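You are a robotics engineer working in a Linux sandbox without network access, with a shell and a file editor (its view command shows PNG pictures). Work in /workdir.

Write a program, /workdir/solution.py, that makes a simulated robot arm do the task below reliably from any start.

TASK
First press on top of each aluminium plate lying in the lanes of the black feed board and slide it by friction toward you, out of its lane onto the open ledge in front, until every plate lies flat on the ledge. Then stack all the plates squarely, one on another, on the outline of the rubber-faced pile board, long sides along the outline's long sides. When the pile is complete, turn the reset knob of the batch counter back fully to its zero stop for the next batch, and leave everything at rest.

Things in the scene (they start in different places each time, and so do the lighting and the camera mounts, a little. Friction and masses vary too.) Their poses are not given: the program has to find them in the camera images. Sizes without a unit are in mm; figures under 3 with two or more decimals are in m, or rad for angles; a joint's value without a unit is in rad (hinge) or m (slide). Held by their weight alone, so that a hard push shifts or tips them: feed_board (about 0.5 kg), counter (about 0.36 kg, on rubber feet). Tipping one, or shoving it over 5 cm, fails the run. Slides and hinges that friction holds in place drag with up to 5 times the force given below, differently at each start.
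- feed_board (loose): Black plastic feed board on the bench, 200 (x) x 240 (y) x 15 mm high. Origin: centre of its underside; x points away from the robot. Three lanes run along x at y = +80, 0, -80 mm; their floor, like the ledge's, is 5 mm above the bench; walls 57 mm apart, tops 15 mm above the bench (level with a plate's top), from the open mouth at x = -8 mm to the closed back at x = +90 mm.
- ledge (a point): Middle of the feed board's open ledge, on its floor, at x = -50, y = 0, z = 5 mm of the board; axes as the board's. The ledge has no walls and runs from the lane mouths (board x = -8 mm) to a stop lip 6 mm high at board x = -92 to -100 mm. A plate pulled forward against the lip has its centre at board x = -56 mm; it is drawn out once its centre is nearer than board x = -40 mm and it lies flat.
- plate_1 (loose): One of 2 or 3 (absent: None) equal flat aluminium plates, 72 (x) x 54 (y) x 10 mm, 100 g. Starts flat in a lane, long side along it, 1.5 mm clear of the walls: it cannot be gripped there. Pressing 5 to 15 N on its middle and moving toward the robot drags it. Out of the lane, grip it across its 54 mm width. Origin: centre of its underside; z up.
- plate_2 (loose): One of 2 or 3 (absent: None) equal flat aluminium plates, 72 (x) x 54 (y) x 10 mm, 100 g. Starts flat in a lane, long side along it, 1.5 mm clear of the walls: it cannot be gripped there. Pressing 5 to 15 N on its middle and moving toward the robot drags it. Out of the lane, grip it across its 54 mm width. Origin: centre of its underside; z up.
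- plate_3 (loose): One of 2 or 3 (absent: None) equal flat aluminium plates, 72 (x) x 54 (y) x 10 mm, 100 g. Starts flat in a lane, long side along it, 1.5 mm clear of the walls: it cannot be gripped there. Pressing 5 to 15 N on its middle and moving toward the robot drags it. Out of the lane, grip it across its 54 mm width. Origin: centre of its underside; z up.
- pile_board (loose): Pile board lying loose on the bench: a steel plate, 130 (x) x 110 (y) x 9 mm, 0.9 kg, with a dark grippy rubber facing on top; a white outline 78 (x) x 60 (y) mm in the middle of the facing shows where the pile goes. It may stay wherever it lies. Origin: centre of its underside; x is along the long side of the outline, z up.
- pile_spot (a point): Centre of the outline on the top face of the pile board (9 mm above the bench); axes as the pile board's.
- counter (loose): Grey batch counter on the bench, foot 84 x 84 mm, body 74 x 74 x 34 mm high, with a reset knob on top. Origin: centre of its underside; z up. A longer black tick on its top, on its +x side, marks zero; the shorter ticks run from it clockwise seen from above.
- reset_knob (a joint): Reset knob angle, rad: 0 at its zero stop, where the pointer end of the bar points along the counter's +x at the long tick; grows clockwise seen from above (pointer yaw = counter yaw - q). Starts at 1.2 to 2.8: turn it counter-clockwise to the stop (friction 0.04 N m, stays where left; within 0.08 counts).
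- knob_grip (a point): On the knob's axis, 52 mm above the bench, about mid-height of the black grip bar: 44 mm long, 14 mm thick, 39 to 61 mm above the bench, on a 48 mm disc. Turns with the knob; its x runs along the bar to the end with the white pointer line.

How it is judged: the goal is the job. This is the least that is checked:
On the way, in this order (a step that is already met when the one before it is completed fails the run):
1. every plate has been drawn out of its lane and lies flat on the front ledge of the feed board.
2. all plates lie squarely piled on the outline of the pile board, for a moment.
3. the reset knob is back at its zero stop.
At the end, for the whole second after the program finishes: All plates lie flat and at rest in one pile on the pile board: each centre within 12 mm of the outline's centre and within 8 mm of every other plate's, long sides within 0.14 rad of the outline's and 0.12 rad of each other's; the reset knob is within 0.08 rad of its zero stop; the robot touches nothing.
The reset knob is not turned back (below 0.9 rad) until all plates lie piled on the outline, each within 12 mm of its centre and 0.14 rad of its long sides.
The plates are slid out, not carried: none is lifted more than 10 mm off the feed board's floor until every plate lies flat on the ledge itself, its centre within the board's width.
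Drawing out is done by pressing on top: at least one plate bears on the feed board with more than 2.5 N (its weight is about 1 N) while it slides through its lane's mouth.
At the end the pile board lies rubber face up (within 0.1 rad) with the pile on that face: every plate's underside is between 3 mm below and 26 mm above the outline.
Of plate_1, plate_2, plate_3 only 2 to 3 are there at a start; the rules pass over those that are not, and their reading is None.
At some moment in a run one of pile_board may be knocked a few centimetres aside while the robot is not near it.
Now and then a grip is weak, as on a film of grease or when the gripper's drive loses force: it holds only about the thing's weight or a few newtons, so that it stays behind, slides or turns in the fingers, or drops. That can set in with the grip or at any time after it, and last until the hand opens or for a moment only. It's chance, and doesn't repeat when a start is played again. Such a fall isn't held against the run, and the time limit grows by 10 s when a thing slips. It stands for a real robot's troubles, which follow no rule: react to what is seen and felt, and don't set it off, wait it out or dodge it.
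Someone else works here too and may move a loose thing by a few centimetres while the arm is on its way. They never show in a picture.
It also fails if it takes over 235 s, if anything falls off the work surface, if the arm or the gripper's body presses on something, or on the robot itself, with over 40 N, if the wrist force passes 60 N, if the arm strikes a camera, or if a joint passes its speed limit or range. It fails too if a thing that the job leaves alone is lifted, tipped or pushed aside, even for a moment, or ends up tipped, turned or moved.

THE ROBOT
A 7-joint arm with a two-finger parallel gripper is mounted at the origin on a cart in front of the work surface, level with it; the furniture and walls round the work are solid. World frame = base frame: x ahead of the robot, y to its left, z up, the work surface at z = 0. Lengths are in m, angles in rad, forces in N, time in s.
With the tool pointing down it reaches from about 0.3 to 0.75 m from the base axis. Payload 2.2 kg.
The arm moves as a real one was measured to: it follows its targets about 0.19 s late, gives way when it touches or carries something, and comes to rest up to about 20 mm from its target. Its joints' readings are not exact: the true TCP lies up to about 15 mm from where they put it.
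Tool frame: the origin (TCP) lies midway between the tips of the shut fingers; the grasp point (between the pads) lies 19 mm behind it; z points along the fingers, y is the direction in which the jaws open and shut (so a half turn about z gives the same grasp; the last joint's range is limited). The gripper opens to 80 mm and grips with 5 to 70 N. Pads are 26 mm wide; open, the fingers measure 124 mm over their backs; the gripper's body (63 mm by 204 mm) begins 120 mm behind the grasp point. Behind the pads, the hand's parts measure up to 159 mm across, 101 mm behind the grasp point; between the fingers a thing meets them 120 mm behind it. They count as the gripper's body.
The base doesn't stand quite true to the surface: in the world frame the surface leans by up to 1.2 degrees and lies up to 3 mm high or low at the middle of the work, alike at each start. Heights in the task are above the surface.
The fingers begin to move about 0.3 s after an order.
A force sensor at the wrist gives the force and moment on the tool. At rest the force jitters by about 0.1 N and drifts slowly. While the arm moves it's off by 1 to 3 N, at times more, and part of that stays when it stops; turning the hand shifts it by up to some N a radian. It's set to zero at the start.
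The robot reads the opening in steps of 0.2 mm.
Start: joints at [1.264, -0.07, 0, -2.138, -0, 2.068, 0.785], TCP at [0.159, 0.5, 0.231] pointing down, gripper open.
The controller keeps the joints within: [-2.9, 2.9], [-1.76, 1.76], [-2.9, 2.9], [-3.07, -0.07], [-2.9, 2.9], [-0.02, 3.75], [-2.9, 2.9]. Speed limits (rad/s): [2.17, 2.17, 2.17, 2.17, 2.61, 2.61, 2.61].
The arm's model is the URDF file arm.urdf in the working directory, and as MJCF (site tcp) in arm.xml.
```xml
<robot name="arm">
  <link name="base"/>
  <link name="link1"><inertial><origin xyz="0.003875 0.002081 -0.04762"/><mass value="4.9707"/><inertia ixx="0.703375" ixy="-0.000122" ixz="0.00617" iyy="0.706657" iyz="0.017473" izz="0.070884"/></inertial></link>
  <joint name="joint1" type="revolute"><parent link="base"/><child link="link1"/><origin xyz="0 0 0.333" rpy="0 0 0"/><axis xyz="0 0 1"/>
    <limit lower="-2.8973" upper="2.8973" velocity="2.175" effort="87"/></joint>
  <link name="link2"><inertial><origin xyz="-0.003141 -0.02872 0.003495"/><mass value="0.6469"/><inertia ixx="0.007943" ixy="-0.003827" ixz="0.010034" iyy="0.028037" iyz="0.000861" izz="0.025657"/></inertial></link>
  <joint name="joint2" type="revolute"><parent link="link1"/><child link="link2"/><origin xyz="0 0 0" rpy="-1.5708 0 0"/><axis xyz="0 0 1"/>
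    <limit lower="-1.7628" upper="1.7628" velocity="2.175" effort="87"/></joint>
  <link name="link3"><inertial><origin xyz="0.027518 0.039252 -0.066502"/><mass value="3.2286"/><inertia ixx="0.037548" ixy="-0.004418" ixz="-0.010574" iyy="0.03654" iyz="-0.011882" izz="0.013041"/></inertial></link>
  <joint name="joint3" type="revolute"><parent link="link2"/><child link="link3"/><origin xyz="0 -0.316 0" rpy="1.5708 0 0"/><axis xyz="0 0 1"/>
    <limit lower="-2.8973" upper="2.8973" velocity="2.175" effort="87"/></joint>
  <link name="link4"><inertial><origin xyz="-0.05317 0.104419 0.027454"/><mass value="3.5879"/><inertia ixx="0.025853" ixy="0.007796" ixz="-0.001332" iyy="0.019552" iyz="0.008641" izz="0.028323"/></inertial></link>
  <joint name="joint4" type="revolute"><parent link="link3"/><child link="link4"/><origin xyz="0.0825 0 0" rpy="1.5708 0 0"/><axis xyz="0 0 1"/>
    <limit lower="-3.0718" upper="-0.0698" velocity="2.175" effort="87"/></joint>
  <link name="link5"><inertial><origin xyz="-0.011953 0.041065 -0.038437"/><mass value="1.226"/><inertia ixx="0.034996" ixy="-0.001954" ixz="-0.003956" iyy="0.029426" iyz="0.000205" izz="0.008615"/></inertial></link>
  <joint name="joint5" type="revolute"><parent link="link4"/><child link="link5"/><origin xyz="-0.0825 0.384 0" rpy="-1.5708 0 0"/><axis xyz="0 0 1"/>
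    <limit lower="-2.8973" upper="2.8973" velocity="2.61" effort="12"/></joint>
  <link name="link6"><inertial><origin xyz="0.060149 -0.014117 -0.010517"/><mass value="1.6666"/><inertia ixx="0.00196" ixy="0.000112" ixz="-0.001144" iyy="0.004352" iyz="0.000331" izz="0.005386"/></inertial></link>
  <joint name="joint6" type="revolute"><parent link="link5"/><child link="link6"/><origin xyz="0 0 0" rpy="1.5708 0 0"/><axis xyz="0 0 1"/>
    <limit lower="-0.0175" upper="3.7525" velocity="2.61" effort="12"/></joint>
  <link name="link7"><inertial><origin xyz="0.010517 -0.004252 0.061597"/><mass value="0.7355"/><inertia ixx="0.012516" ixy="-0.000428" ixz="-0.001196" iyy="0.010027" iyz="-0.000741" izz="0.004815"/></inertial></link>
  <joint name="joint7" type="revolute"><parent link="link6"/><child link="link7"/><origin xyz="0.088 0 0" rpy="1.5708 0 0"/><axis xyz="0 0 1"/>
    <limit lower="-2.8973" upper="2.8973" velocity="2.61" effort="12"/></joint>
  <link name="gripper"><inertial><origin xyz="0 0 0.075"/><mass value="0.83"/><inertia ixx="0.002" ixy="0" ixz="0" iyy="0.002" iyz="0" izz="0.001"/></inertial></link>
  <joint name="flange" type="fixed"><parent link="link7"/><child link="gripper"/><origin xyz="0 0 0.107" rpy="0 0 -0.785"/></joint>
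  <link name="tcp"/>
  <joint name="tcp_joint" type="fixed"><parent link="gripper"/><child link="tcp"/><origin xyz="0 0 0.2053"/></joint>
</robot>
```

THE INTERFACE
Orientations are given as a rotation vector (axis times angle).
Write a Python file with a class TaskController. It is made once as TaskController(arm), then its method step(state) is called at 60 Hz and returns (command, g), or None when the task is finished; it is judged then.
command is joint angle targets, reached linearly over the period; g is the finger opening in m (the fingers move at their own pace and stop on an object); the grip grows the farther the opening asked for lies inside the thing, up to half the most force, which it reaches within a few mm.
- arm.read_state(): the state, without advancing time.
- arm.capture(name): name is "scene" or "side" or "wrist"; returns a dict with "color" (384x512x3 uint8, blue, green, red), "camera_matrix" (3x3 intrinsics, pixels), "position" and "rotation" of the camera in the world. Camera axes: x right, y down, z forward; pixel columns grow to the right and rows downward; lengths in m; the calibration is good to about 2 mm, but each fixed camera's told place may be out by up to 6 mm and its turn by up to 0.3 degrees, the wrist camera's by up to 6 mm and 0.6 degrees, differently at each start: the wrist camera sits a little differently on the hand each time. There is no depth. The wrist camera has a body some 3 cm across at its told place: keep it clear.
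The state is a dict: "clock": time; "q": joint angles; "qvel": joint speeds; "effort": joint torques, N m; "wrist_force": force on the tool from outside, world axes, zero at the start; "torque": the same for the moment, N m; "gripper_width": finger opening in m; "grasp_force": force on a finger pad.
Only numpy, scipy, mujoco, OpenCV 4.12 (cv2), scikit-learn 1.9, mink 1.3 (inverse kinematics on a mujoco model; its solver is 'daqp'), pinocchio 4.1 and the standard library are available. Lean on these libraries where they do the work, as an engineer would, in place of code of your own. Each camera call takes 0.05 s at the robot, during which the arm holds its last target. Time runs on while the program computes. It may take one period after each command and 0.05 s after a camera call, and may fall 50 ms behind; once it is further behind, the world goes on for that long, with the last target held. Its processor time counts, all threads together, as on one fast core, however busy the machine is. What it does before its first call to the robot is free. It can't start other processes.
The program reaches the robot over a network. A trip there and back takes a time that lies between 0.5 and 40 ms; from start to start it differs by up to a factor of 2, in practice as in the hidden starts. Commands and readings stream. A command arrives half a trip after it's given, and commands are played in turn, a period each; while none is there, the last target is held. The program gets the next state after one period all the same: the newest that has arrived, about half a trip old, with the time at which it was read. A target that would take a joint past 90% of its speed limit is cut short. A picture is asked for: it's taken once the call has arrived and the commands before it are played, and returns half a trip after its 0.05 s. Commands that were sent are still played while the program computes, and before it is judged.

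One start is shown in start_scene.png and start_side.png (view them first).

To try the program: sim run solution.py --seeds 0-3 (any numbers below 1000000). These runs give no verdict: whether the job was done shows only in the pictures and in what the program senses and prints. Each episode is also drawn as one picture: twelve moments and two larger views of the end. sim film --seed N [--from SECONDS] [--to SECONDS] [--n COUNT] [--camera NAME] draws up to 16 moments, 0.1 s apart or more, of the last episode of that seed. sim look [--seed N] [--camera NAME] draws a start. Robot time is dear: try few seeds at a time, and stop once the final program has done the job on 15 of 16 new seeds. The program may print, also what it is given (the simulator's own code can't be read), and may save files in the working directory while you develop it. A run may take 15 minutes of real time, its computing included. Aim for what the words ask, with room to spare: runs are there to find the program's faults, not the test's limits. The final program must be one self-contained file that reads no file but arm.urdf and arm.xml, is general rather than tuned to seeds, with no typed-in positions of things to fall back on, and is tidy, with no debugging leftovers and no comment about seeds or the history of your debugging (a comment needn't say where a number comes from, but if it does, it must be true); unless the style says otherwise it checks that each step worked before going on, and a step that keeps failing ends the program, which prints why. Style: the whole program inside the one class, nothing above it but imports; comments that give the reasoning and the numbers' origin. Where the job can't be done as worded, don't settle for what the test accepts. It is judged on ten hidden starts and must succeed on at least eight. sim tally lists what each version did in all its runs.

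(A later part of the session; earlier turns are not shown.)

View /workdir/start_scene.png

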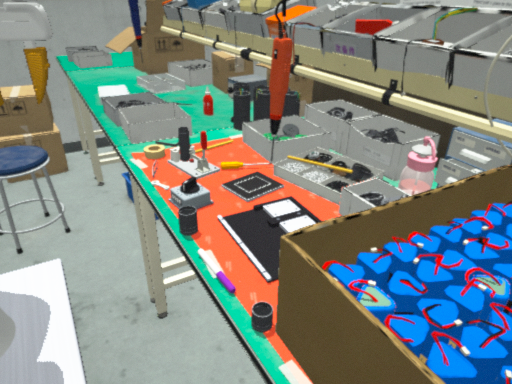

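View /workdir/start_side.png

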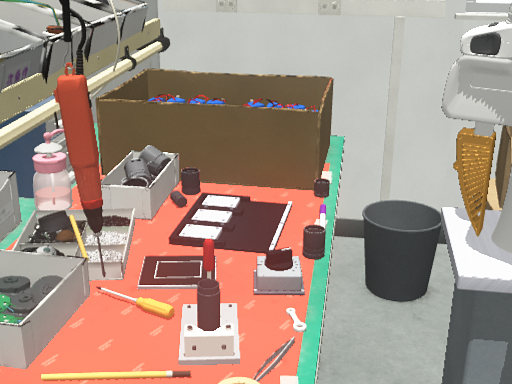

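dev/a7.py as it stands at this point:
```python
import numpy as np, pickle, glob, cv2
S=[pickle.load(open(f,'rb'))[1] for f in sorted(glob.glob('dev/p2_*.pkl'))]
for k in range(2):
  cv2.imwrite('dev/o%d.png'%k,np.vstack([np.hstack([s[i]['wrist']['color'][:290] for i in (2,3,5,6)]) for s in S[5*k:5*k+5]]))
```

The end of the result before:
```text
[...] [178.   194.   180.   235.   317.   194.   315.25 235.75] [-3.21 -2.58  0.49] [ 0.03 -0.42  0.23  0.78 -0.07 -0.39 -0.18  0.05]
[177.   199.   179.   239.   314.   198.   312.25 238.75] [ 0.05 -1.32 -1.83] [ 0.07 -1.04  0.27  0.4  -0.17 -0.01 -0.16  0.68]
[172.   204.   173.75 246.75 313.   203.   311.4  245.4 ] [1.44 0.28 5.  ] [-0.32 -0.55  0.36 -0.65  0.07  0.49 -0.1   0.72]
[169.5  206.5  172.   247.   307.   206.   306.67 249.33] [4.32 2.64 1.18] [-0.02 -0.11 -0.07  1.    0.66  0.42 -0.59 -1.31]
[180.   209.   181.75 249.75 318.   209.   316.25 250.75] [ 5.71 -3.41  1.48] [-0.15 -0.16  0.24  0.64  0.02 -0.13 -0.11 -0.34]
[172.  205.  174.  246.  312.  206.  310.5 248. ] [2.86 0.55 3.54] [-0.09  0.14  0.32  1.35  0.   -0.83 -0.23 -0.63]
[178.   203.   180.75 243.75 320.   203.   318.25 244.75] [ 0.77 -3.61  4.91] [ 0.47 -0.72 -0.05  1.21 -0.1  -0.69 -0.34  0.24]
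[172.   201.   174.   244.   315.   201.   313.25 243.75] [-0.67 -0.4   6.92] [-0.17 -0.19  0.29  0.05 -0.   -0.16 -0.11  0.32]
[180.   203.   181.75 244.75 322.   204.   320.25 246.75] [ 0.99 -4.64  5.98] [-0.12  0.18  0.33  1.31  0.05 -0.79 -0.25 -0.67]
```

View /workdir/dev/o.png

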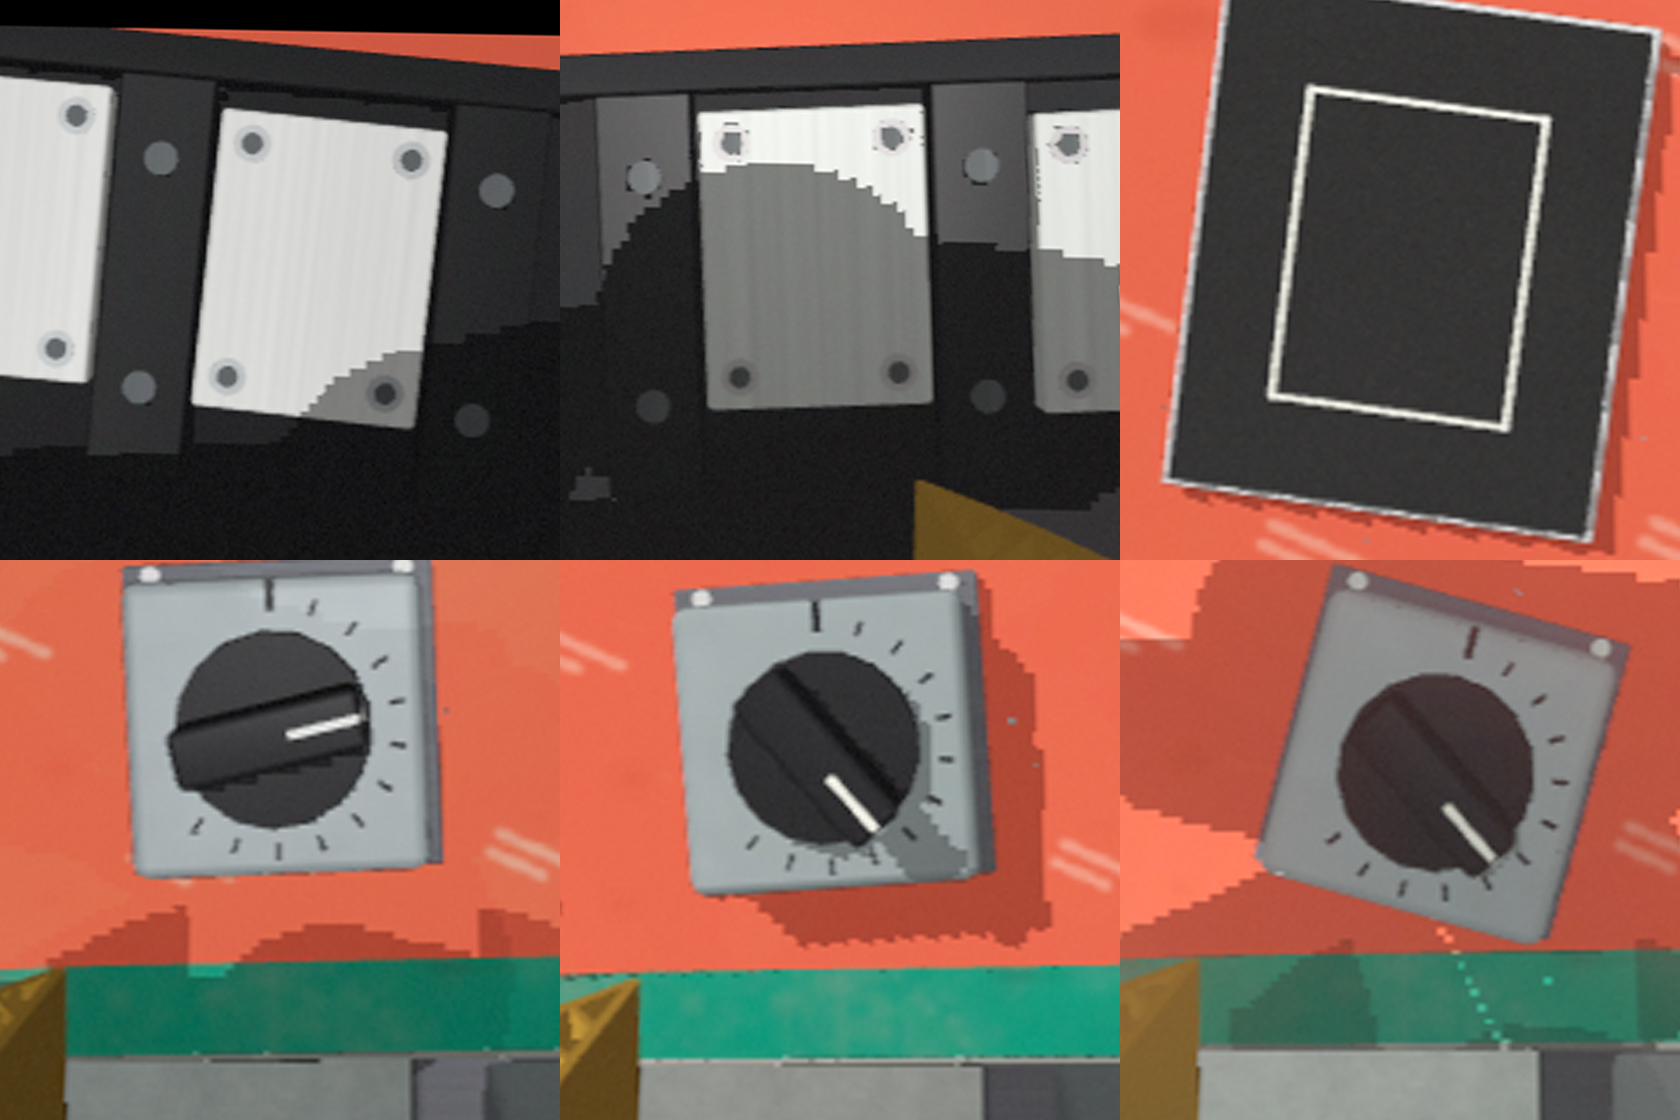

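```bash
cd /workdir; cat > solution.py <<'E'
from collections import deque
from types import SimpleNamespace

import cv2
import mink
import mujoco
import numpy as np
from scipy.ndimage import map_coordinates
from scipy.optimize import least_squares
from scipy.spatial.transform import Rotation


class TaskController:
    """Draws the plates out of their lanes, piles them, and resets the counter.

    The job is a generator that yields once per control period. Every thing is
    measured with the wrist camera from a few centimetres away just before it is
    touched, so the errors of the joint readings cancel and a thing that was
    moved is found again. A pose is (x, y, z, yaw) of a thing's origin.
    """

    DT = 1 / 60

    # The arm behaves as a spring and damper on each joint plus one at the flange,
    # with dry friction. Fitted to its logged targets, angles and torques.
    JOINT_K = np.diag([40.0, 30, 50, 25, 35, 25, 10])
    JOINT_D = np.diag([4.0, 6, 5, 5, 3, 2, 1])
    FLANGE_K = np.diag([400.0] * 3 + [15.0] * 3)
    FLANGE_D = np.diag([37.0] * 3 + [2.0] * 3)
    FRICTION = np.array([0.85, 0.95, 0.6, 0.8, 0.2, 0.62, 0.5])  # N m, kept under the fit so that it can't hunt
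    SAG = np.array([-0.45, -1.55, 0.1, 1.1, 0.0, -0.03, 0.0])  # N m that its gravity compensation lacks
    DELAY = 8  # periods from a command to the reading that shows it

    # From the task's description.
    THICK = 0.010
    PLATE_WIDTH = 0.054
    FEED_FLOOR = 0.005
    PILE_TOP = 0.009
    COUNTER_TOP = 0.034
    BAR_TOP = 0.061
    # Board x at which a drawn plate is left: 5 mm short of the lip, so that the
    # board isn't shoved, and with its tail 7 mm clear of the lane's mouth.
    LEDGE_X = -0.051
    PRESS = 9.0  # N, near the middle of the 5 to 15 N that drags a plate

    # Measured in wrist pictures: the four dark dots on a plate's top.
    DOTS = np.array([[x, y, 0.010] for x in (-0.029, 0.029) for y in (-0.020, 0.020)])

    # TCP places from which the wrist camera covers the bench in reach, above all that stands on it.
    STATIONS = [(0.45, 0.22, 0.26), (0.55, 0.22, 0.26), (0.53, 0.0, 0.24)]
    CLEAR = 0.080  # travelling height of the fingertips: 19 mm over the knob, the tallest thing crossed
    # Hand yaws used at the knob. Beyond them the hand's 204 mm body sweeps toward
    # the power driver that hangs over the far left of the bench.
    KNOB_YAWS = (-0.35, 1.45)
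    TRIES = 4

    def __init__(self, arm):
        self.arm = arm
        self.model = mujoco.MjModel.from_xml_path("arm.xml")
        self.data = mujoco.MjData(self.model)
        self.ik = mink.Configuration(self.model)
        self.tcp_task = mink.FrameTask("tcp", "site", 1.0, 0.3)
        self.elbow_task = mink.PostureTask(self.model, cost=[0, 0, 0.05, 0, 0, 0, 0])  # settles the spare joint
        self.elbow_task.set_target(np.zeros(7))
        self.shapes = self.make_shapes()
        self.job = None
        self.opening = 0.08
        self.push = 0.0  # N downward; while it is set, the height is left to the contact
        self.yielding = False  # while set, the arm gives way sideways
        self.slip = np.zeros(7)
        self.trim = np.zeros(7)
        self.forces = deque(maxlen=4)
        self.twists = deque(maxlen=4)
        self.camera_shift = np.zeros(3)
        self.feed = self.pile = self.counter = None
        self.plates = []  # those that are not on the pile
        self.count = 0

    def step(self, state):
        self.state = state
        self.forces.append(state["wrist_force"][2])
        self.twists.append(state["torque"][2])
        if self.job is None:
            self.ik.update(state["q"])
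            self.goal, rot = self.tcp_pose(state["q"])
            self.yaw = np.arctan2(rot[1, 0], rot[0, 0])
            self.plan = deque([self.ik.q] * (self.DELAY + 1), self.DELAY + 1)
            self.job = self.run()
        try:
            next(self.job)
        except StopIteration:
            return None
        return self.servo(), self.opening

    def report(self, text):
        print(f"{self.state['clock']:5.1f} s  {text}")

    # ------------------------------------------------------------------ the job

    def run(self):
        try:
            self.calibrate_camera()
            yield from self.survey()
            yield from self.draw_plates()
            yield from self.pile_plates()
            yield from self.reset_knob()
            yield from self.pile_plates()  # the pile board may have been knocked meanwhile
            self.report("done")
        except RuntimeError as reason:
            self.report(f"stopped: {reason}")
            self.push, self.yielding = 0.0, False
        yield from self.rise()
        yield from self.wait(0.5)

    def survey(self):
        """Finds the two boards and the counter, each in the picture that shows it best."""
        seen = {"feed board": [], "empty pile board": [], "counter": []}
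        for station in self.STATIONS:
            yield from self.move(station, 0.0)
            view = yield from self.look()
            for name, poses in seen.items():
                poses += self.find(view, name, np.array([*station[:2], 0.0]), 0.28)
        for name, poses in seen.items():
            if not poses:
                raise RuntimeError(f"no {name} in sight")
        self.feed, self.pile, self.counter = (max(poses, key=lambda p: p[0])[1] for poses in seen.values())
        self.plates = self.plates_on_feed(view)
        self.count = len(self.plates)
        if self.count not in (2, 3):
            raise RuntimeError(f"{self.count} plates seen on the feed board, not 2 or 3")
        self.report(f"found {self.count} plates")

    def draw_plates(self):
        """Drags plates out until one picture shows them all flat on the ledge."""
        self.opening = 0.0
        for _ in range(self.count + self.TRIES):
            inside = [plate for plate in self.plates if not self.is_drawn(plate)]
            if inside:
                yield from self.slide(inside[0])
            # The shut fingers hide only the board's middle, so they are kept off to the near right.
            yield from self.travel(self.place(self.feed, 0.0, -0.07, 0.15), self.feed[3] + np.pi / 2)
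            view = yield from self.look()
            self.feed = self.refind(view, "feed board", self.feed)
            self.plates = self.plates_on_feed(view)
            drawn = sum(self.is_drawn(plate) for plate in self.plates)
            self.report(f"{drawn} of {self.count} plates on the ledge")
            if drawn >= self.count:
                return
        raise RuntimeError("the plates won't all come out onto the ledge")

    def is_drawn(self, plate):
        # At board x = -44 mm the tail is level with the lane's mouth.
        return self.relative(self.feed, plate)[0] < -0.045 and plate[4] < 0.1

    def slide(self, plate, board_y=None):
        """Presses on a plate's middle and drags it to the ledge, or along it to board_y."""
        # The hand's long body lies along the lanes, clear of the carton beside the board.
        yaw = self.feed[3] + np.pi / 2
        self.opening = 0.0
        view = yield from self.look_at(plate, yaw)
        self.feed = self.refind(view, "feed board", self.feed)
        plate = self.nearest_plate(view, plate)
        if plate is None:
            return
        x, y = self.relative(self.feed, plate)[:2]
        way = self.place(self.feed, self.LEDGE_X, y if board_y is None else board_y, 0) - self.place(self.feed, x, y, 0)
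        yield from self.move(self.place(plate, 0, 0, self.THICK + 0.012), yaw)
        zero = yield from self.touch_down(0.022)
        if zero is None:
            return
        yield from self.pressing(self.wait(0.6), zero, self.PRESS)
        yield from self.pressing(self.move(self.goal + way, speed=0.06), zero, self.PRESS)
        yield from self.pressing(self.wait(0.4), zero, self.PRESS)
        yield from self.release_press()
        yield from self.move(self.goal + [0, 0, 0.015])

    def pile_plates(self):
        """Acts on what the pile looks like, so drops, slips and knocks need no cases of their own."""
        for _ in range(self.count + self.TRIES + 2):
            top = None
            if len(self.plates) < self.count:
                top, layers = yield from self.inspect_pile()
                if top is None or self.is_square(top):
                    if layers >= self.count:
                        return
                    top = None
                    if layers + len(self.plates) != self.count:
                        yield from self.search_plates()
            else:
                layers = 0
            if top is not None:
                # What lies under a stray top plate may be askew too: clear it away and look again.
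                if (yield from self.pick(top)):
                    yield from (self.put_on_pile(0) if layers <= 1 else self.park())
            elif self.plates:
                # Leftmost first: no plate is carried over another, and one finger always has free room.
                self.plates.sort(key=lambda p: self.relative(self.feed, p)[1])
                if (yield from self.fetch(self.plates.pop())):
                    yield from self.put_on_pile(layers)
        raise RuntimeError("the pile won't come out complete and square")

    def inspect_pile(self):
        """Returns the topmost plate on the pile board, or None, and the layer it lies in."""
        self.opening = 0.08
        view = yield from self.look_at(self.pile, self.pile[3], 0.10)
        self.pile = self.refind(view, "pile board", self.pile)
        plates = self.find_plates(view, self.place(self.pile, 0, 0, self.PILE_TOP + self.THICK), 0.06)
        plates = [plate for plate in plates if self.is_on_pile(plate)]
        if not plates:
            self.report("the pile board is empty")
            return None, 0
        top = max(plates, key=lambda p: p[2])
        x, y, z, yaw = self.relative(self.pile, top)
        layers = max(1, round((z - self.PILE_TOP) / self.THICK) + 1)
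        self.report(f"layer {layers}: off by {x * 1e3:.1f}, {y * 1e3:.1f} mm, {self.fold(yaw):.3f} rad"
                    f", height {z * 1e3:.1f} mm, tilt {top[4]:.2f}")
        return top, layers

    def is_on_pile(self, plate):
        # Nearer than this it overlaps the outline, where the next plate has to go.
        x, y = self.relative(self.pile, plate)[:2]
        return abs(x) < 0.08 and abs(y) < 0.07

    def is_square(self, plate):
        # Under half of what any two plates may differ by (8 mm, 0.12 rad).
        x, y, _, yaw = self.relative(self.pile, plate)
        return np.hypot(x, y) < 0.0038 and abs(self.fold(yaw)) < 0.055 and plate[4] < 0.1

    def search_plates(self):
        """Looks over the carrying route for all plates that are not on the pile."""
        self.opening = 0.08
        self.plates = []
        ledge = self.place(self.feed, self.LEDGE_X, 0, 0)
        for spot in (self.pile[:3], (self.pile[:3] + ledge) / 2, ledge):
            view = yield from self.look_at(spot, 0.0, 0.17)
            for plate in self.find_plates(view, spot + [0, 0, self.FEED_FLOOR], 0.16):
                if not self.is_on_pile(plate) and all(np.hypot(*(plate - p)[:2]) > 0.03 for p in self.plates):
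                    self.plates.append(plate)
        self.report(f"{len(self.plates)} loose plates found")

    def fetch(self, plate):
        """Picks up a loose plate, first sliding it to where the hand has room if need be."""
        x, y = self.relative(self.feed, plate)[:2]
        if abs(x) < 0.1 and abs(y) < 0.1 and x > -0.04 and plate[2] - self.feed[2] < 0.012:
            yield from self.slide(plate)  # it fell back into a lane
            plate = np.r_[self.place(self.feed, self.LEDGE_X, y, self.FEED_FLOOR), plate[3:]]
        if y < -0.06:
            # Gripping here would bring the hand's body within a few mm of the carton.
            yield from self.slide(plate, -0.04)
            plate = np.r_[self.place(self.feed, self.LEDGE_X, -0.04, self.FEED_FLOOR), plate[3:]]
        return (yield from self.pick(plate))

    def pick(self, plate):
        """Grips a plate across its width and lifts it; True if it came along."""
        # 8 mm of play on each side, which leaves the finger 18 of the 26 mm between two plates.
        self.opening = 0.070
        for _ in range(self.TRIES):
            view = yield from self.look_at(plate, self.fold(plate[3]))
            plate = self.nearest_plate(view, plate)
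            if plate is None:
                break
            yield from self.move(self.place(plate, 0, 0, self.THICK + 0.008), self.fold(plate[3]))
            yield from self.wait(0.2)
            # The tips stop 2 mm above the plate's underside, so they can't pinch one below it.
            if (yield from self.touch_down(0.016)) is not None:
                yield from self.move(self.goal + [0, 0, 0.001])
            if self.goal[2] < plate[2] + 0.007:
                yield from self.set_fingers(self.PLATE_WIDTH - 0.01)
                yield from self.rise()
                if self.is_holding():
                    return True
            self.report("the plate did not come along")
            yield from self.set_fingers(0.070)
        return False

    def is_holding(self):
        return abs(self.state["gripper_width"] - self.PLATE_WIDTH) < 0.005 and self.state["grasp_force"] > 0.3

    def put_on_pile(self, layers):
        """Carries the held plate to the pile and lays it on top of so many layers."""
        if self.relative(self.feed, np.r_[self.goal, 0])[1] < 0.06:
            # Along the ledge first: if it drops there it lands flat, not across the lanes' walls.
            yield from self.move(self.place(self.feed, self.LEDGE_X, 0.10, self.CLEAR))
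        for _ in range(self.TRIES):
            if not self.is_holding():
                break
            yield from self.travel(self.place(self.pile, -0.01, 0, self.CLEAR), self.pile[3])
            view = yield from self.look()
            before, self.pile = self.pile, self.refind(view, "pile board", self.pile)
            if np.hypot(*(self.pile - before)[:2]) < 0.012:
                yield from self.lay(view, np.r_[self.place(self.pile, 0, 0, self.PILE_TOP + layers * self.THICK), self.pile[3]])
                return
            self.report("the pile board has moved")
        self.report("the plate is lost")

    def park(self):
        """Lays the held plate on the ledge, as far to the left as there is room."""
        taken = [self.relative(self.feed, plate)[1] for plate in self.plates]
        y = max((0.08, 0.0, -0.06), key=lambda y: min([0.07] + [abs(y - other) for other in taken]))
        yield from self.travel(self.place(self.feed, self.LEDGE_X, y, self.CLEAR), self.feed[3])
        view = yield from self.look()
        self.feed = self.refind(view, "feed board", self.feed)
        spot = np.r_[self.place(self.feed, self.LEDGE_X, y, self.FEED_FLOOR), self.feed[3]]
        if (yield from self.lay(view, spot)):
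            self.plates.append(np.r_[spot, 0.0])

    def lay(self, view, spot):
        """Sets the held plate down at a pose, allowing for how the picture shows it in the fingers."""
        if not self.is_holding():
            self.report("the plate is lost")
            return False
        hand = np.r_[view.tcp, view.yaw]
        held = [plate for plate in self.find_plates(view, view.tcp - [0, 0, 0.002], 0.035) if plate[2] > hand[2] - 0.02]
        x, y, z, turn = self.relative(hand, held[0]) if held else (0.0, 0.0, -0.002, 0.0)
        yaw = spot[3] - self.fold(turn)
        yield from self.move(self.place(np.r_[spot[:3], yaw], -x, -y, 0.014 - z), yaw)
        yield from self.wait(0.3)
        landed = self.is_holding() and (yield from self.touch_down(0.028)) is not None
        yield from self.set_fingers(0.070)
        yield from self.move(self.goal + [0, 0, 0.025])
        return landed

    def reset_knob(self):
        """Turns the knob to its stop; done when the stop was felt and the pointer is seen at the long tick."""
        felt = False
        for _ in range(self.TRIES + 3):
            self.opening = 0.064  # the tips pass the bar's corners by 9 mm and land on the counter's top
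            angle = yield from self.read_knob()
            self.report(f"knob at {angle:.3f} rad")
            if felt and abs(angle) < 0.05:
                return
            felt = yield from self.turn_knob(angle)
        raise RuntimeError("the knob won't go to its zero stop")

    def read_knob(self):
        """Measures the counter from straight above, where the bar's height shifts nothing, and returns the knob's angle."""
        for _ in range(self.TRIES):
            view = yield from self.look_at(self.counter, 0.0, 0.10, 0.064)
            before = self.counter
            self.counter = self.refind(view, "counter", np.r_[before[:2], self.pile[2], before[3]])
            if np.hypot(*(self.counter - before)[:2]) < 0.015:
                return (self.counter[3] - self.pointer_yaw(view, self.counter) + 1) % (2 * np.pi) - 1
        raise RuntimeError("the counter can't be located")

    def turn_knob(self, angle):
        """One counter-clockwise stroke; True if it ended on the stop."""
        # Gripping the bar across or end to end gives a hand yaw every quarter turn.
        low, high = self.KNOB_YAWS
        start = low + (self.counter[3] - angle - low) % (np.pi / 2)
        beyond = 0.12  # rad that the stroke may go past the seen zero, to take up play and the picture's error
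        yield from self.move(self.place(self.counter, 0, 0, self.BAR_TOP + 0.012), start)
        yield from self.move(self.place(self.counter, 0, 0, self.COUNTER_TOP + 0.014))
        zero = yield from self.touch_down(0.026)
        if zero is None or self.goal[2] > self.counter[2] + self.COUNTER_TOP + 0.015:
            return False
        yield from self.move(self.goal + [0, 0, 0.009])  # 4 mm over the disc
        self.yielding = True
        yield from self.set_fingers(0.0)
        # The knob may drag with 0.2 N m, more than the counter's feet hold by its weight alone.
        yield from self.pressing(self.wait(0.4), zero, self.PRESS)
        stop = start + angle
        felt = False
        if stop - 0.25 > start:
            yield from self.pressing(self.move(self.goal, min(stop - 0.25, high), turn=0.8), zero, self.PRESS)
        if stop - 0.25 < high:
            felt = yield from self.pressing(self.turn_to_stop(stop + beyond), zero, self.PRESS)
        yield from self.release_press()
        yield from self.set_fingers(0.064)
        self.yielding = False
        return felt

    def turn_to_stop(self, last_yaw):
        """Creeps on until the moment on the hand is more than the knob's friction can be."""
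        while self.yaw < last_yaw:
            self.yaw += 0.2 * self.DT
            yield
            if self.twist_zero - np.mean(self.twists) > 0.35:
                rot = self.tcp_pose(self.state["q"])[1]
                self.yaw = np.arctan2(rot[1, 0], rot[0, 0])
                return True
        return False

    # ------------------------------------------------------------------- motion

    def tcp_pose(self, q):
        self.data.qpos[:] = q
        mujoco.mj_kinematics(self.model, self.data)
        return self.data.site_xpos[0].copy(), self.data.site_xmat[0].reshape(3, 3).copy()

    def servo(self):
        """Joint targets that hold the downward-pointing TCP at self.goal and self.yaw.

        The arm is soft (under 1 N/mm), so each torque it needs is asked for by
        offsetting the targets through its known stiffness.
        """
        down = mink.SO3.from_rpy_radians(np.pi, 0.0, self.yaw)
        self.tcp_task.set_target(mink.SE3.from_rotation_and_translation(down, self.goal))
        for _ in range(2):
            velocity = mink.solve_ik(self.ik, [self.tcp_task, self.elbow_task], 1.0, "daqp", 1e-6)
            self.ik.integrate_inplace(velocity, 1.0)
        q = self.ik.q
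        advance = q - self.plan[-1]
        inertia = np.zeros(7)
        mujoco.mj_makeM(self.model, self.ik.data)
        mujoco.mj_mulM(self.model, self.ik.data, inertia, (advance - self.plan[-1] + self.plan[-2]) / self.DT**2)
        self.plan.append(q)

        flange, tip = np.zeros((6, 7)), np.zeros((6, 7))
        mujoco.mj_jacBody(self.model, self.ik.data, flange[:3], flange[3:], self.model.body("gripper").id)
        mujoco.mj_jacSite(self.model, self.ik.data, tip[:3], tip[3:], 0)
        stiffness = self.JOINT_K + flange.T @ self.FLANGE_K @ flange
        damping = self.JOINT_D + flange.T @ self.FLANGE_D @ flange

        # In a fast move the error is mostly the uncertain delay, so it counts for less.
        error = (self.plan[0] - self.state["q"]) / (1 + (np.abs(q - self.plan[0]).max() / 0.02) ** 2)
        free = [0, 1, 2] if self.yielding else [2] if self.push else []
        error -= np.linalg.pinv(tip)[:, free] @ (tip[free] @ error)
        # Friction is met in the direction a joint is going, or still has to go; an integrator takes the rest.
        self.slip = np.clip(self.slip + (advance + 4.0 * self.DT * error) / 0.0007, -1, 1)
        most = 3 * self.FRICTION + 0.5
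        self.trim = np.clip(self.trim + 1.5 * self.DT * stiffness @ error, -most, most)
        torque = (self.SAG + self.FRICTION * self.slip + self.trim + np.clip(inertia, -8, 8)
                  + damping @ advance / self.DT - self.push * tip[2])
        return q + np.linalg.solve(stiffness, torque)

    def wait(self, seconds):
        for _ in range(round(seconds / self.DT)):
            yield

    def move(self, goal, yaw=None, speed=0.2, turn=1.1):
        """A straight minimum-jerk move; speed (m/s) and turn (rad/s) limit its averages."""
        start, first = self.goal, self.yaw
        way, swing = np.asarray(goal) - start, 0.0 if yaw is None else yaw - first
        length = np.linalg.norm(way)
        # The square roots keep the accelerations of short moves gentle.
        seconds = max(length / speed, abs(swing) / turn, 0.2 + 2.2 * np.sqrt(length), 0.2 + 0.8 * np.sqrt(abs(swing)))
        for u in np.linspace(0, 1, round(seconds / self.DT) + 1)[1:]:
            share = u**3 * (10 - 15 * u + 6 * u * u)
            self.goal, self.yaw = start + share * way, first + share * swing
            yield

    def rise(self):
        height = self.CLEAR + (0.0 if self.feed is None else self.feed[2])
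        if self.goal[2] < height - 0.01:
            yield from self.move([*self.goal[:2], height])

    def travel(self, goal, yaw):
        yield from self.rise()
        yield from self.move(goal, yaw)

    def set_fingers(self, opening):
        self.opening = opening
        yield from self.wait(0.5)  # they start 0.3 s late
        widths = deque(maxlen=10)
        for _ in self.wait(2.0):
            widths.append(self.state["gripper_width"])
            if len(widths) == widths.maxlen and np.ptp(widths) < 0.0003:
                return
            yield

    def touch_down(self, depth):
        """Descends at 20 mm/s. Returns the force sensor's zero on contact, None if there is none within depth."""
        yield from self.wait(0.25)
        zero, self.twist_zero = np.mean(self.forces), np.mean(self.twists)
        floor, speed, rest = self.goal[2] - depth, 0.0, self.DELAY + 4
        while rest:
            speed = min(speed + 0.1 * self.DT, 0.02)
            self.goal = np.r_[self.goal[:2], max(self.goal[2] - speed * self.DT, floor)]
            rest -= self.goal[2] == floor
            yield
            if np.mean(self.forces) - zero > 3.5:  # the sensor errs by up to 3 N in motion
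                yield from self.move([*self.goal[:2], self.tcp_pose(self.state["q"])[0][2]])
                return zero
        return None

    def pressing(self, action, zero, force):
        """Runs an action while the wrist sensor holds the downward force."""
        while True:
            try:
                next(action)
            except StopIteration as end:
                return end.value
            change = 1.5 * (force - (np.mean(self.forces) - zero)) if self.push > force - 4 else 20.0
            self.push = min(self.push + change * self.DT, force + 5)
            yield

    def release_press(self):
        for push in np.linspace(self.push, 0.0, 15):
            self.push = push
            yield

    # ----------------------------------------------------------------- geometry

    @staticmethod
    def fold(angle):
        """The same direction of a long side, within a quarter turn of zero."""
        return (angle + np.pi / 2) % np.pi - np.pi / 2

    @staticmethod
    def spin(yaw):
        cos, sin = np.cos(yaw), np.sin(yaw)
        return np.array([[cos, -sin, 0], [sin, cos, 0], [0, 0, 1]])

    def place(self, pose, x, y, z):
        """World position of a point given in a thing's frame."""
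        return pose[:3] + self.spin(pose[3]) @ [x, y, z]

    def relative(self, frame, pose):
        """A pose as seen from another."""
        return np.r_[self.spin(frame[3]).T @ (pose[:3] - frame[:3]), pose[3] - frame[3]]

    # ------------------------------------------------------------------- vision

    def make_shapes(self):
        """Each thing as points on its brightness edges, which unlike colours survive shadow and haze."""

        def line(a, b, z_from_bright, z_from_dark):
            # The bright side is on the right going from a to b. A side face moves the
            # visible edge to its foot, so the height depends on where the camera is.
            a, b = np.array(a, float), np.array(b, float)
            length = np.linalg.norm(b - a)
            normal = np.array([b[1] - a[1], a[0] - b[0]]) / length
            return [[*(a + (b - a) * u / length), z_from_bright, z_from_dark, *normal] for u in np.arange(4, length - 3, 3)]

        def box(x, y, z, bright_outside):
            corners = [(x, -y), (x, y), (-x, y), (-x, -y)][:: 1 if bright_outside else -1]
            return [p for i in range(4) for p in line(corners[i - 1], corners[i], z, z)]

        def ring(x, y, radius, z_from_bright, z_from_dark, count):
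            angles = np.linspace(0, 2 * np.pi, count, endpoint=False)
            return [[x + radius * c, y + radius * s, z_from_bright, z_from_dark, c, s]
                    for c, s in zip(np.cos(angles), np.sin(angles))]

        def shape(channel, yaw_range, edges, hints=()):
            # Hints help to tell the thing from clutter but are too loose to measure by.
            scale = [1e-3] * 4 + [1, 1]
            return SimpleNamespace(channel=channel, yaw_range=yaw_range, edges=np.reshape(edges, (-1, 6)) * scale,
                                   template=np.array([*edges, *hints]) * scale)

        # Sizes in mm. Black things stand out from the red mat in the red channel, grey ones in the blue.
        blue, red = 0, 2
        feed = (line((100, -120), (100, 120), 0, 15) + line((-92, 120), (-92, -120), 11, 5)
                + line((100, 120), (-8, 120), 0, 15) + line((-8, 120), (-92, 120), 0, 5)
                + line((-8, -120), (100, -120), 0, 15) + line((-92, -120), (-8, -120), 0, 5))
        facing = box(63.5, 53.5, 9, True)  # the rubber leaves a bright steel rim of 1.5 mm
        dots = [p for x, y, _ in self.DOTS * 1e3 for p in ring(x, y, 2.8, 10, 10, 8)]
        return {
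            "feed board": shape(red, 0.6, feed),
            "pile board": shape(red, np.pi / 2, facing),
            "empty pile board": shape(red, np.pi / 2, facing, box(41, 32, 9, False) + box(37, 28, 9, True)),
            "counter": shape(blue, np.pi / 4, ring(0, 0, 24, 34, 39, 72), box(37, 37, 34, False)),
            "plate": shape(blue, np.pi / 2, [], box(36, 27, 10, False) + dots),
        }

    def capture(self):
        shot = self.arm.capture("wrist")
        tcp, hand = self.tcp_pose(self.arm.read_state()["q"])
        view = SimpleNamespace(
            image=shot["color"].astype(np.float32), matrix=shot["camera_matrix"], tcp=tcp, hand=hand,
            yaw=np.arctan2(hand[1, 0], hand[0, 0]), position=shot["position"] + hand @ self.camera_shift,
            rotation=Rotation.from_rotvec(shot["rotation"]).as_matrix())
        # What the fingers hide: a wedge each, with a margin round the outline they show in the pictures.
        hidden = np.zeros(view.image.shape[:2], np.uint8)
        for side in (-1, 1):
            wedge = [[x, side * (self.state["gripper_width"] / 2 + y), z] for x in (-0.016, 0.016)
                     for y, z in ((-0.002, 0.002), (0.004, 0.002), (0.028, -0.04), (0.05, -0.12), (-0.002, -0.12))]
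            corners = self.project(view, tcp + np.array(wedge) @ hand.T).astype(np.int32)
            cv2.fillConvexPoly(hidden, cv2.convexHull(corners), 1)
        view.clear = 1 - hidden
        return view

    def look(self):
        yield from self.wait(0.45)  # the arm's lag, and a moment to settle
        return self.capture()

    def look_at(self, pose, yaw, height=0.085, back=0.04):
        """A picture of a thing from above, with the fingers stood back so that they don't hide it."""
        spot = self.place(np.r_[pose[:2], self.feed[2], yaw], -back, 0, height)
        yield from self.travel(spot, yaw)
        return (yield from self.look())

    @staticmethod
    def project(view, points):
        rays = (points - view.position) @ view.rotation @ view.matrix.T
        return rays[..., :2] / rays[..., 2:]

    @staticmethod
    def sample(image, pixels):
        return map_coordinates(image, [pixels[..., 1], pixels[..., 0]], order=1)

    def calibrate_camera(self):
        """Finds where the camera really sits on the hand from the four corners of the open fingertips."""
        view = self.capture()
        fine = 4  # enlargement, for corners between pixels
        blue, _, red = cv2.split(cv2.resize(view.image, None, fx=fine, fy=fine))
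        # At the start the ochre fingers are seen against the grey floor.
        rows, columns = np.nonzero((red - blue) / (red + blue + 10) > 0.25)
        ochre = (np.c_[columns, rows] + 0.5) / fine - 0.5
        tips, pixels = [], []
        for side in (-1, 1):
            for x, downward in ((0.013, -1.0), (-0.013, 0.25)):
                tips.append(view.tcp + view.hand @ [x, side * self.state["gripper_width"] / 2, 0])
                near = ochre[np.abs(ochre - self.project(view, tips[-1])).max(axis=1) < 30]
                if not len(near):
                    raise RuntimeError("the fingertips are not in the wrist picture")
                reach = near @ [-side, downward]
                pixels.append(near[reach > reach.max() - 0.5].mean(axis=0))
        fit = least_squares(lambda shift: (self.project(view, tips - view.hand @ shift) - pixels).ravel(), np.zeros(3))
        if np.abs(fit.fun).max() > 4:
            raise RuntimeError("the fingertips don't look as expected")
        self.camera_shift = fit.x

    def from_above(self, view, image, centre, half, step):
        """Resamples a picture onto the level square round centre: columns along x, rows along y."""
        count = round(half / step)
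        plane = np.c_[[step, 0, 0], [0, step, 0], centre - [count * step, count * step, 0] - view.position]
        return cv2.warpPerspective(image, view.matrix @ view.rotation.T @ plane, (2 * count + 1,) * 2,
                                   flags=cv2.WARP_INVERSE_MAP | cv2.INTER_LINEAR)

    def match(self, view, shape, centre, reach, most):
        """The best few rough (score, pose) of a shape within reach of centre; a perfect match scores 1."""
        points, normals = shape.template[:, :2], shape.template[:, 4:]
        radius = np.linalg.norm(points, axis=1).max()
        step = 0.003 if radius > 0.1 else 0.0015
        size, span = int(radius / step) + 2, round(reach / step)
        square = centre + [0, 0, shape.template[:, 3].mean()], (size + span) * step, step
        level = np.log(cv2.GaussianBlur(self.from_above(view, view.image[..., shape.channel], *square), (0, 0), 1.0) + 10)
        clear = cv2.erode(self.from_above(view, view.clear, *square), np.ones((5, 5)))
        slope = np.dstack(np.gradient(level)[::-1])
        slope *= (clear / (np.linalg.norm(slope, axis=2) + 0.04))[..., None]  # direction counts, strength hardly
        yaws = np.arange(-shape.yaw_range, shape.yaw_range, 2 * step / radius)
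        scores = []
        for yaw in yaws:
            turn = self.spin(yaw)[:2, :2]
            template = np.zeros((2 * size + 1, 2 * size + 1, 2), np.float32)
            columns, rows = np.round(points @ turn.T / step + size).astype(int).T
            np.add.at(template, (rows, columns), normals @ turn.T / len(points))
            scores.append(cv2.matchTemplate(slope, template, cv2.TM_CCORR))
        best, best_yaw = np.max(scores, axis=0), yaws[np.argmax(scores, axis=0)]
        found = []
        for _ in range(most):
            _, score, _, (column, row) = cv2.minMaxLoc(best)
            found.append((score, np.r_[centre + [(column - span) * step, (row - span) * step, 0], best_yaw[row, column]]))
            cv2.circle(best, (column, row), round(0.012 / step), 0, -1)
        return [(score, pose) for score, pose in found if score > 0.25]

    def fit_edges(self, view, shape, pose, fixed_height):
        """Refines a pose on the picture's edges; also returns the share of visible points that agree."""
        first, edges, image = pose, shape.edges, view.image[..., shape.channel]
        for reach in (7, 4, 2.5):  # pixels searched across each edge
            eye = self.relative(pose, np.r_[view.position, 0])[:2]
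            from_bright = np.sum((eye - edges[:, :2]) * edges[:, 4:], axis=1) > 0
            points = np.c_[edges[:, :2], np.where(from_bright, edges[:, 2], edges[:, 3])]

            def pixels(p, points=points):
                return self.project(view, p[:3] + points @ self.spin(p[3]).T)

            at = pixels(pose)
            across = pixels(pose, points + np.c_[edges[:, 4:] * 1e-3, np.zeros(len(edges))]) - at
            across /= np.linalg.norm(across, axis=1, keepdims=True)
            offsets = np.arange(-reach - 1, reach + 1.1, 0.25)
            probes = at[:, None] + offsets[:, None] * across[:, None]
            visible = self.sample(view.clear, probes).min(axis=1) > 0
            profile = self.sample(image, probes)
            rise = profile[:, 8:] - profile[:, :-8]
            peak, each = rise.argmax(axis=1), np.arange(len(edges))
            use = visible & (rise[each, peak] > 0.25 * profile[each, peak] + 5)
            if use.sum() < 0.3 * len(edges):
                return pose, 0.0
            seen = at + offsets[peak + 4, None] * across
            prior = np.array([0, 0, 1e5 if fixed_height else 50, 1])
            fit = least_squares(lambda p: np.r_[np.sum((pixels(p) - seen) * across, axis=1)[use], prior * (p - first)],
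                                pose, loss="cauchy", f_scale=reach / 5, x_scale=[1, 1, 4, 10])
            pose = fit.x
        return pose, np.sum(np.abs(fit.fun[:-4]) < 1.2) / visible.sum()

    def find(self, view, name, centre, reach):
        """(score, pose) of each credible sighting of a board or the counter."""
        found = []
        for score, pose in self.match(view, self.shapes[name], centre, reach, 3):
            # The counter's disc is too small to give its distance.
            pose, agreement = self.fit_edges(view, self.shapes[name], pose, name == "counter")
            if agreement < 0.6 or abs(pose[2] - centre[2]) > 0.03:
                continue
            if name == "counter":
                pose[3] = self.dial_yaw(view, pose)
            if not np.isnan(pose[3]):
                found.append((score * agreement, pose))
        return found

    def refind(self, view, name, pose):
        """A thing's pose now, given that it may have been moved a few centimetres."""
        found = self.find(view, name, pose[:3], 0.08)
        if not found:
            raise RuntimeError(f"the {name} is no longer to be seen")
        return max(found, key=lambda f: f[0])[1]

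    def polar(self, view, pose, height, radii):
        """Log brightness round the knob's axis, averaged over the radii, for each half degree."""
        angles = np.radians(np.arange(0, 360, 0.5))
        points = pose[:3] + [0, 0, height] + np.multiply.outer(radii, np.c_[np.cos(angles), np.sin(angles), 0 * angles])
        return np.log(self.sample(view.image[..., 1], self.project(view, points)) + 10).mean(axis=0)

    def dial_yaw(self, view, pose):
        """The counter's yaw from its dial, or NaN if there is none.

        The pictures show 12 ticks, 20 degrees apart on a radius of 29 to 33 mm; the first is the zero.
        """
        ring = self.polar(view, pose, self.COUNTER_TOP, np.linspace(0.030, 0.032, 3))
        darker = np.clip(np.minimum(np.roll(ring, 10), np.roll(ring, -10)) - ring, -0.1, 0.5)
        comb = np.mean([np.roll(darker, 40 * tick) for tick in range(12)], axis=0)
        best = comb.argmax()
        return np.radians((best / 2 + 180) % 360 - 180) if comb[best] > 0.06 else np.nan

    def pointer_yaw(self, view, pose):
        """Direction of the white line on the bar, from the line itself so that an error in the axis doesn't matter."""
        ring = self.polar(view, pose, self.BAR_TOP, np.linspace(0.007, 0.018, 8))
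        if ring.max() - np.median(ring) < 0.3:
            raise RuntimeError("no pointer line on the knob")
        rough = np.r_[pose[:3], np.radians(ring.argmax() / 2)]
        along, across = np.linspace(0.0055, 0.0185, 14), np.linspace(-0.004, 0.004, 33)
        points = np.array([[self.place(rough, x, y, self.BAR_TOP) for y in across] for x in along])
        strip = self.sample(view.image[..., 1], self.project(view, points))
        weight = np.maximum(strip - (strip.max(axis=1) + 2 * strip.min(axis=1))[:, None] / 3, 0)
        return rough[3] + np.arctan(np.polyfit(along, weight @ across / weight.sum(axis=1), 1)[0])

    def find_plates(self, view, centre, reach):
        """(x, y, z, yaw, tilt) of each plate whose four dots show: they tell a top plate from those beneath."""
        level = np.log(view.image[..., 0] + 10)
        plates = []
        for _, rough in self.match(view, self.shapes["plate"], centre, reach, 8):
            plate = self.fit_dots(view, level, rough)
            if plate is not None and all(np.linalg.norm(plate[:3] - other[:3]) > 0.008 for other in plates):
                plates.append(plate)
        return plates

    def fit_dots(self, view, level, rough):
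        step, pixels = 0.0005, []
        # A dot (5 mm across) is darker than the plate on every side of it, which no edge or shadow is.
        around = [(round(10 * np.cos(a)), round(10 * np.sin(a))) for a in np.arange(8) * np.pi / 4]
        for dot in self.DOTS:
            centre = self.place(rough, *dot)
            patch = cv2.GaussianBlur(self.from_above(view, level, centre, 0.012, step), (0, 0), 2.0)
            darker = (np.min([np.roll(patch, shift, (0, 1)) for shift in around], axis=0) - patch)[10:-10, 10:-10]
            if darker.max() < 0.1:
                return None
            row, column = np.add(np.unravel_index(darker.argmax(), darker.shape), 10)
            core = patch[row - 7:row + 8, column - 7:column + 8]
            moments = cv2.moments(np.maximum(patch[row, column] + 0.6 * darker.max() - core, 0))
            offset = np.array([column + moments["m10"] / moments["m00"], row + moments["m01"] / moments["m00"]]) - 7 - 24
            pixels.append(self.project(view, centre + np.r_[offset * step, 0]))

        def misfit(p):
            turn = Rotation.from_rotvec([p[4], p[5], 0]).as_matrix() @ self.spin(p[3])
            # Tilt shows only faintly, so it is held to level unless the dots insist.
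            return np.r_[(self.project(view, p[:3] + self.DOTS @ turn.T) - pixels).ravel(), 4 * p[4:]]

        fit = least_squares(misfit, np.r_[rough, 0, 0], x_scale=[1, 1, 4, 30, 100, 100])
        if np.abs(fit.fun[:-2]).max() > 1.2 or abs(fit.x[2] - rough[2]) > 0.04:
            return None
        return np.r_[fit.x[:4], np.hypot(*fit.x[4:])]

    def plates_on_feed(self, view):
        """The plates on the feed board, from left to right."""
        plates = self.find_plates(view, self.place(self.feed, 0, 0, self.FEED_FLOOR), 0.11)
        return sorted(plates, key=lambda plate: -self.relative(self.feed, plate)[1])

    def nearest_plate(self, view, plate):
        found = self.find_plates(view, plate[:3], 0.05)
        return min(found, key=lambda p: np.linalg.norm(p[:3] - plate[:3]), default=None)
E
cat > dev/off.py <<'E'
import sys,pickle,glob,time,numpy as np,cv2
sys.path.insert(0,'.')
from solution import TaskController
np.set_printoptions(precision=1,suppress=True,linewidth=220)
class Arm:
    def capture(s,n): return s.shot[n]
    def read_state(s): return s.shot['st']
def make(shots):
    a=Arm();c=TaskController(a)
    def view(i):
        a.shot=shots[i];c.state=a.shot['st'];return c.capture()
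    a.shot=shots[0];c.state=a.shot['st'];c.calibrate_camera()
    return c,view
if __name__=='__main__':
  for f in sorted(glob.glob('dev/p2_*.pkl')):
    shots=pickle.load(open(f,'rb'))[1];c,view=make(shots);print('shift',c.camera_shift*1e3)
    for i in range(1,7):
        v=view(i);t=time.process_time();o=''
        for n in ("feed board","empty pile board","counter"):
            for sc,p in c.find(v,n,np.r_[v.tcp[:2],0],.28):
                o+=' %s %.2f %s'%(n[0],sc,p*1e3)
                if n=='counter' and i>4: o+=' q=%.3f'%((p[3]-c.pointer_yaw(v,p))%6.283)
        print(' ',i,'%.2fs'%(time.process_time()-t),o)
        if i in(3,4): t=time.process_time();print('     P',*[p*1e3 for p in c.find_plates(v,np.r_[.56,0,0.005],.13)],'%.2fs'%(time.process_time()-t))
E
OMP_NUM_THREADS=1 python dev/off.py
```

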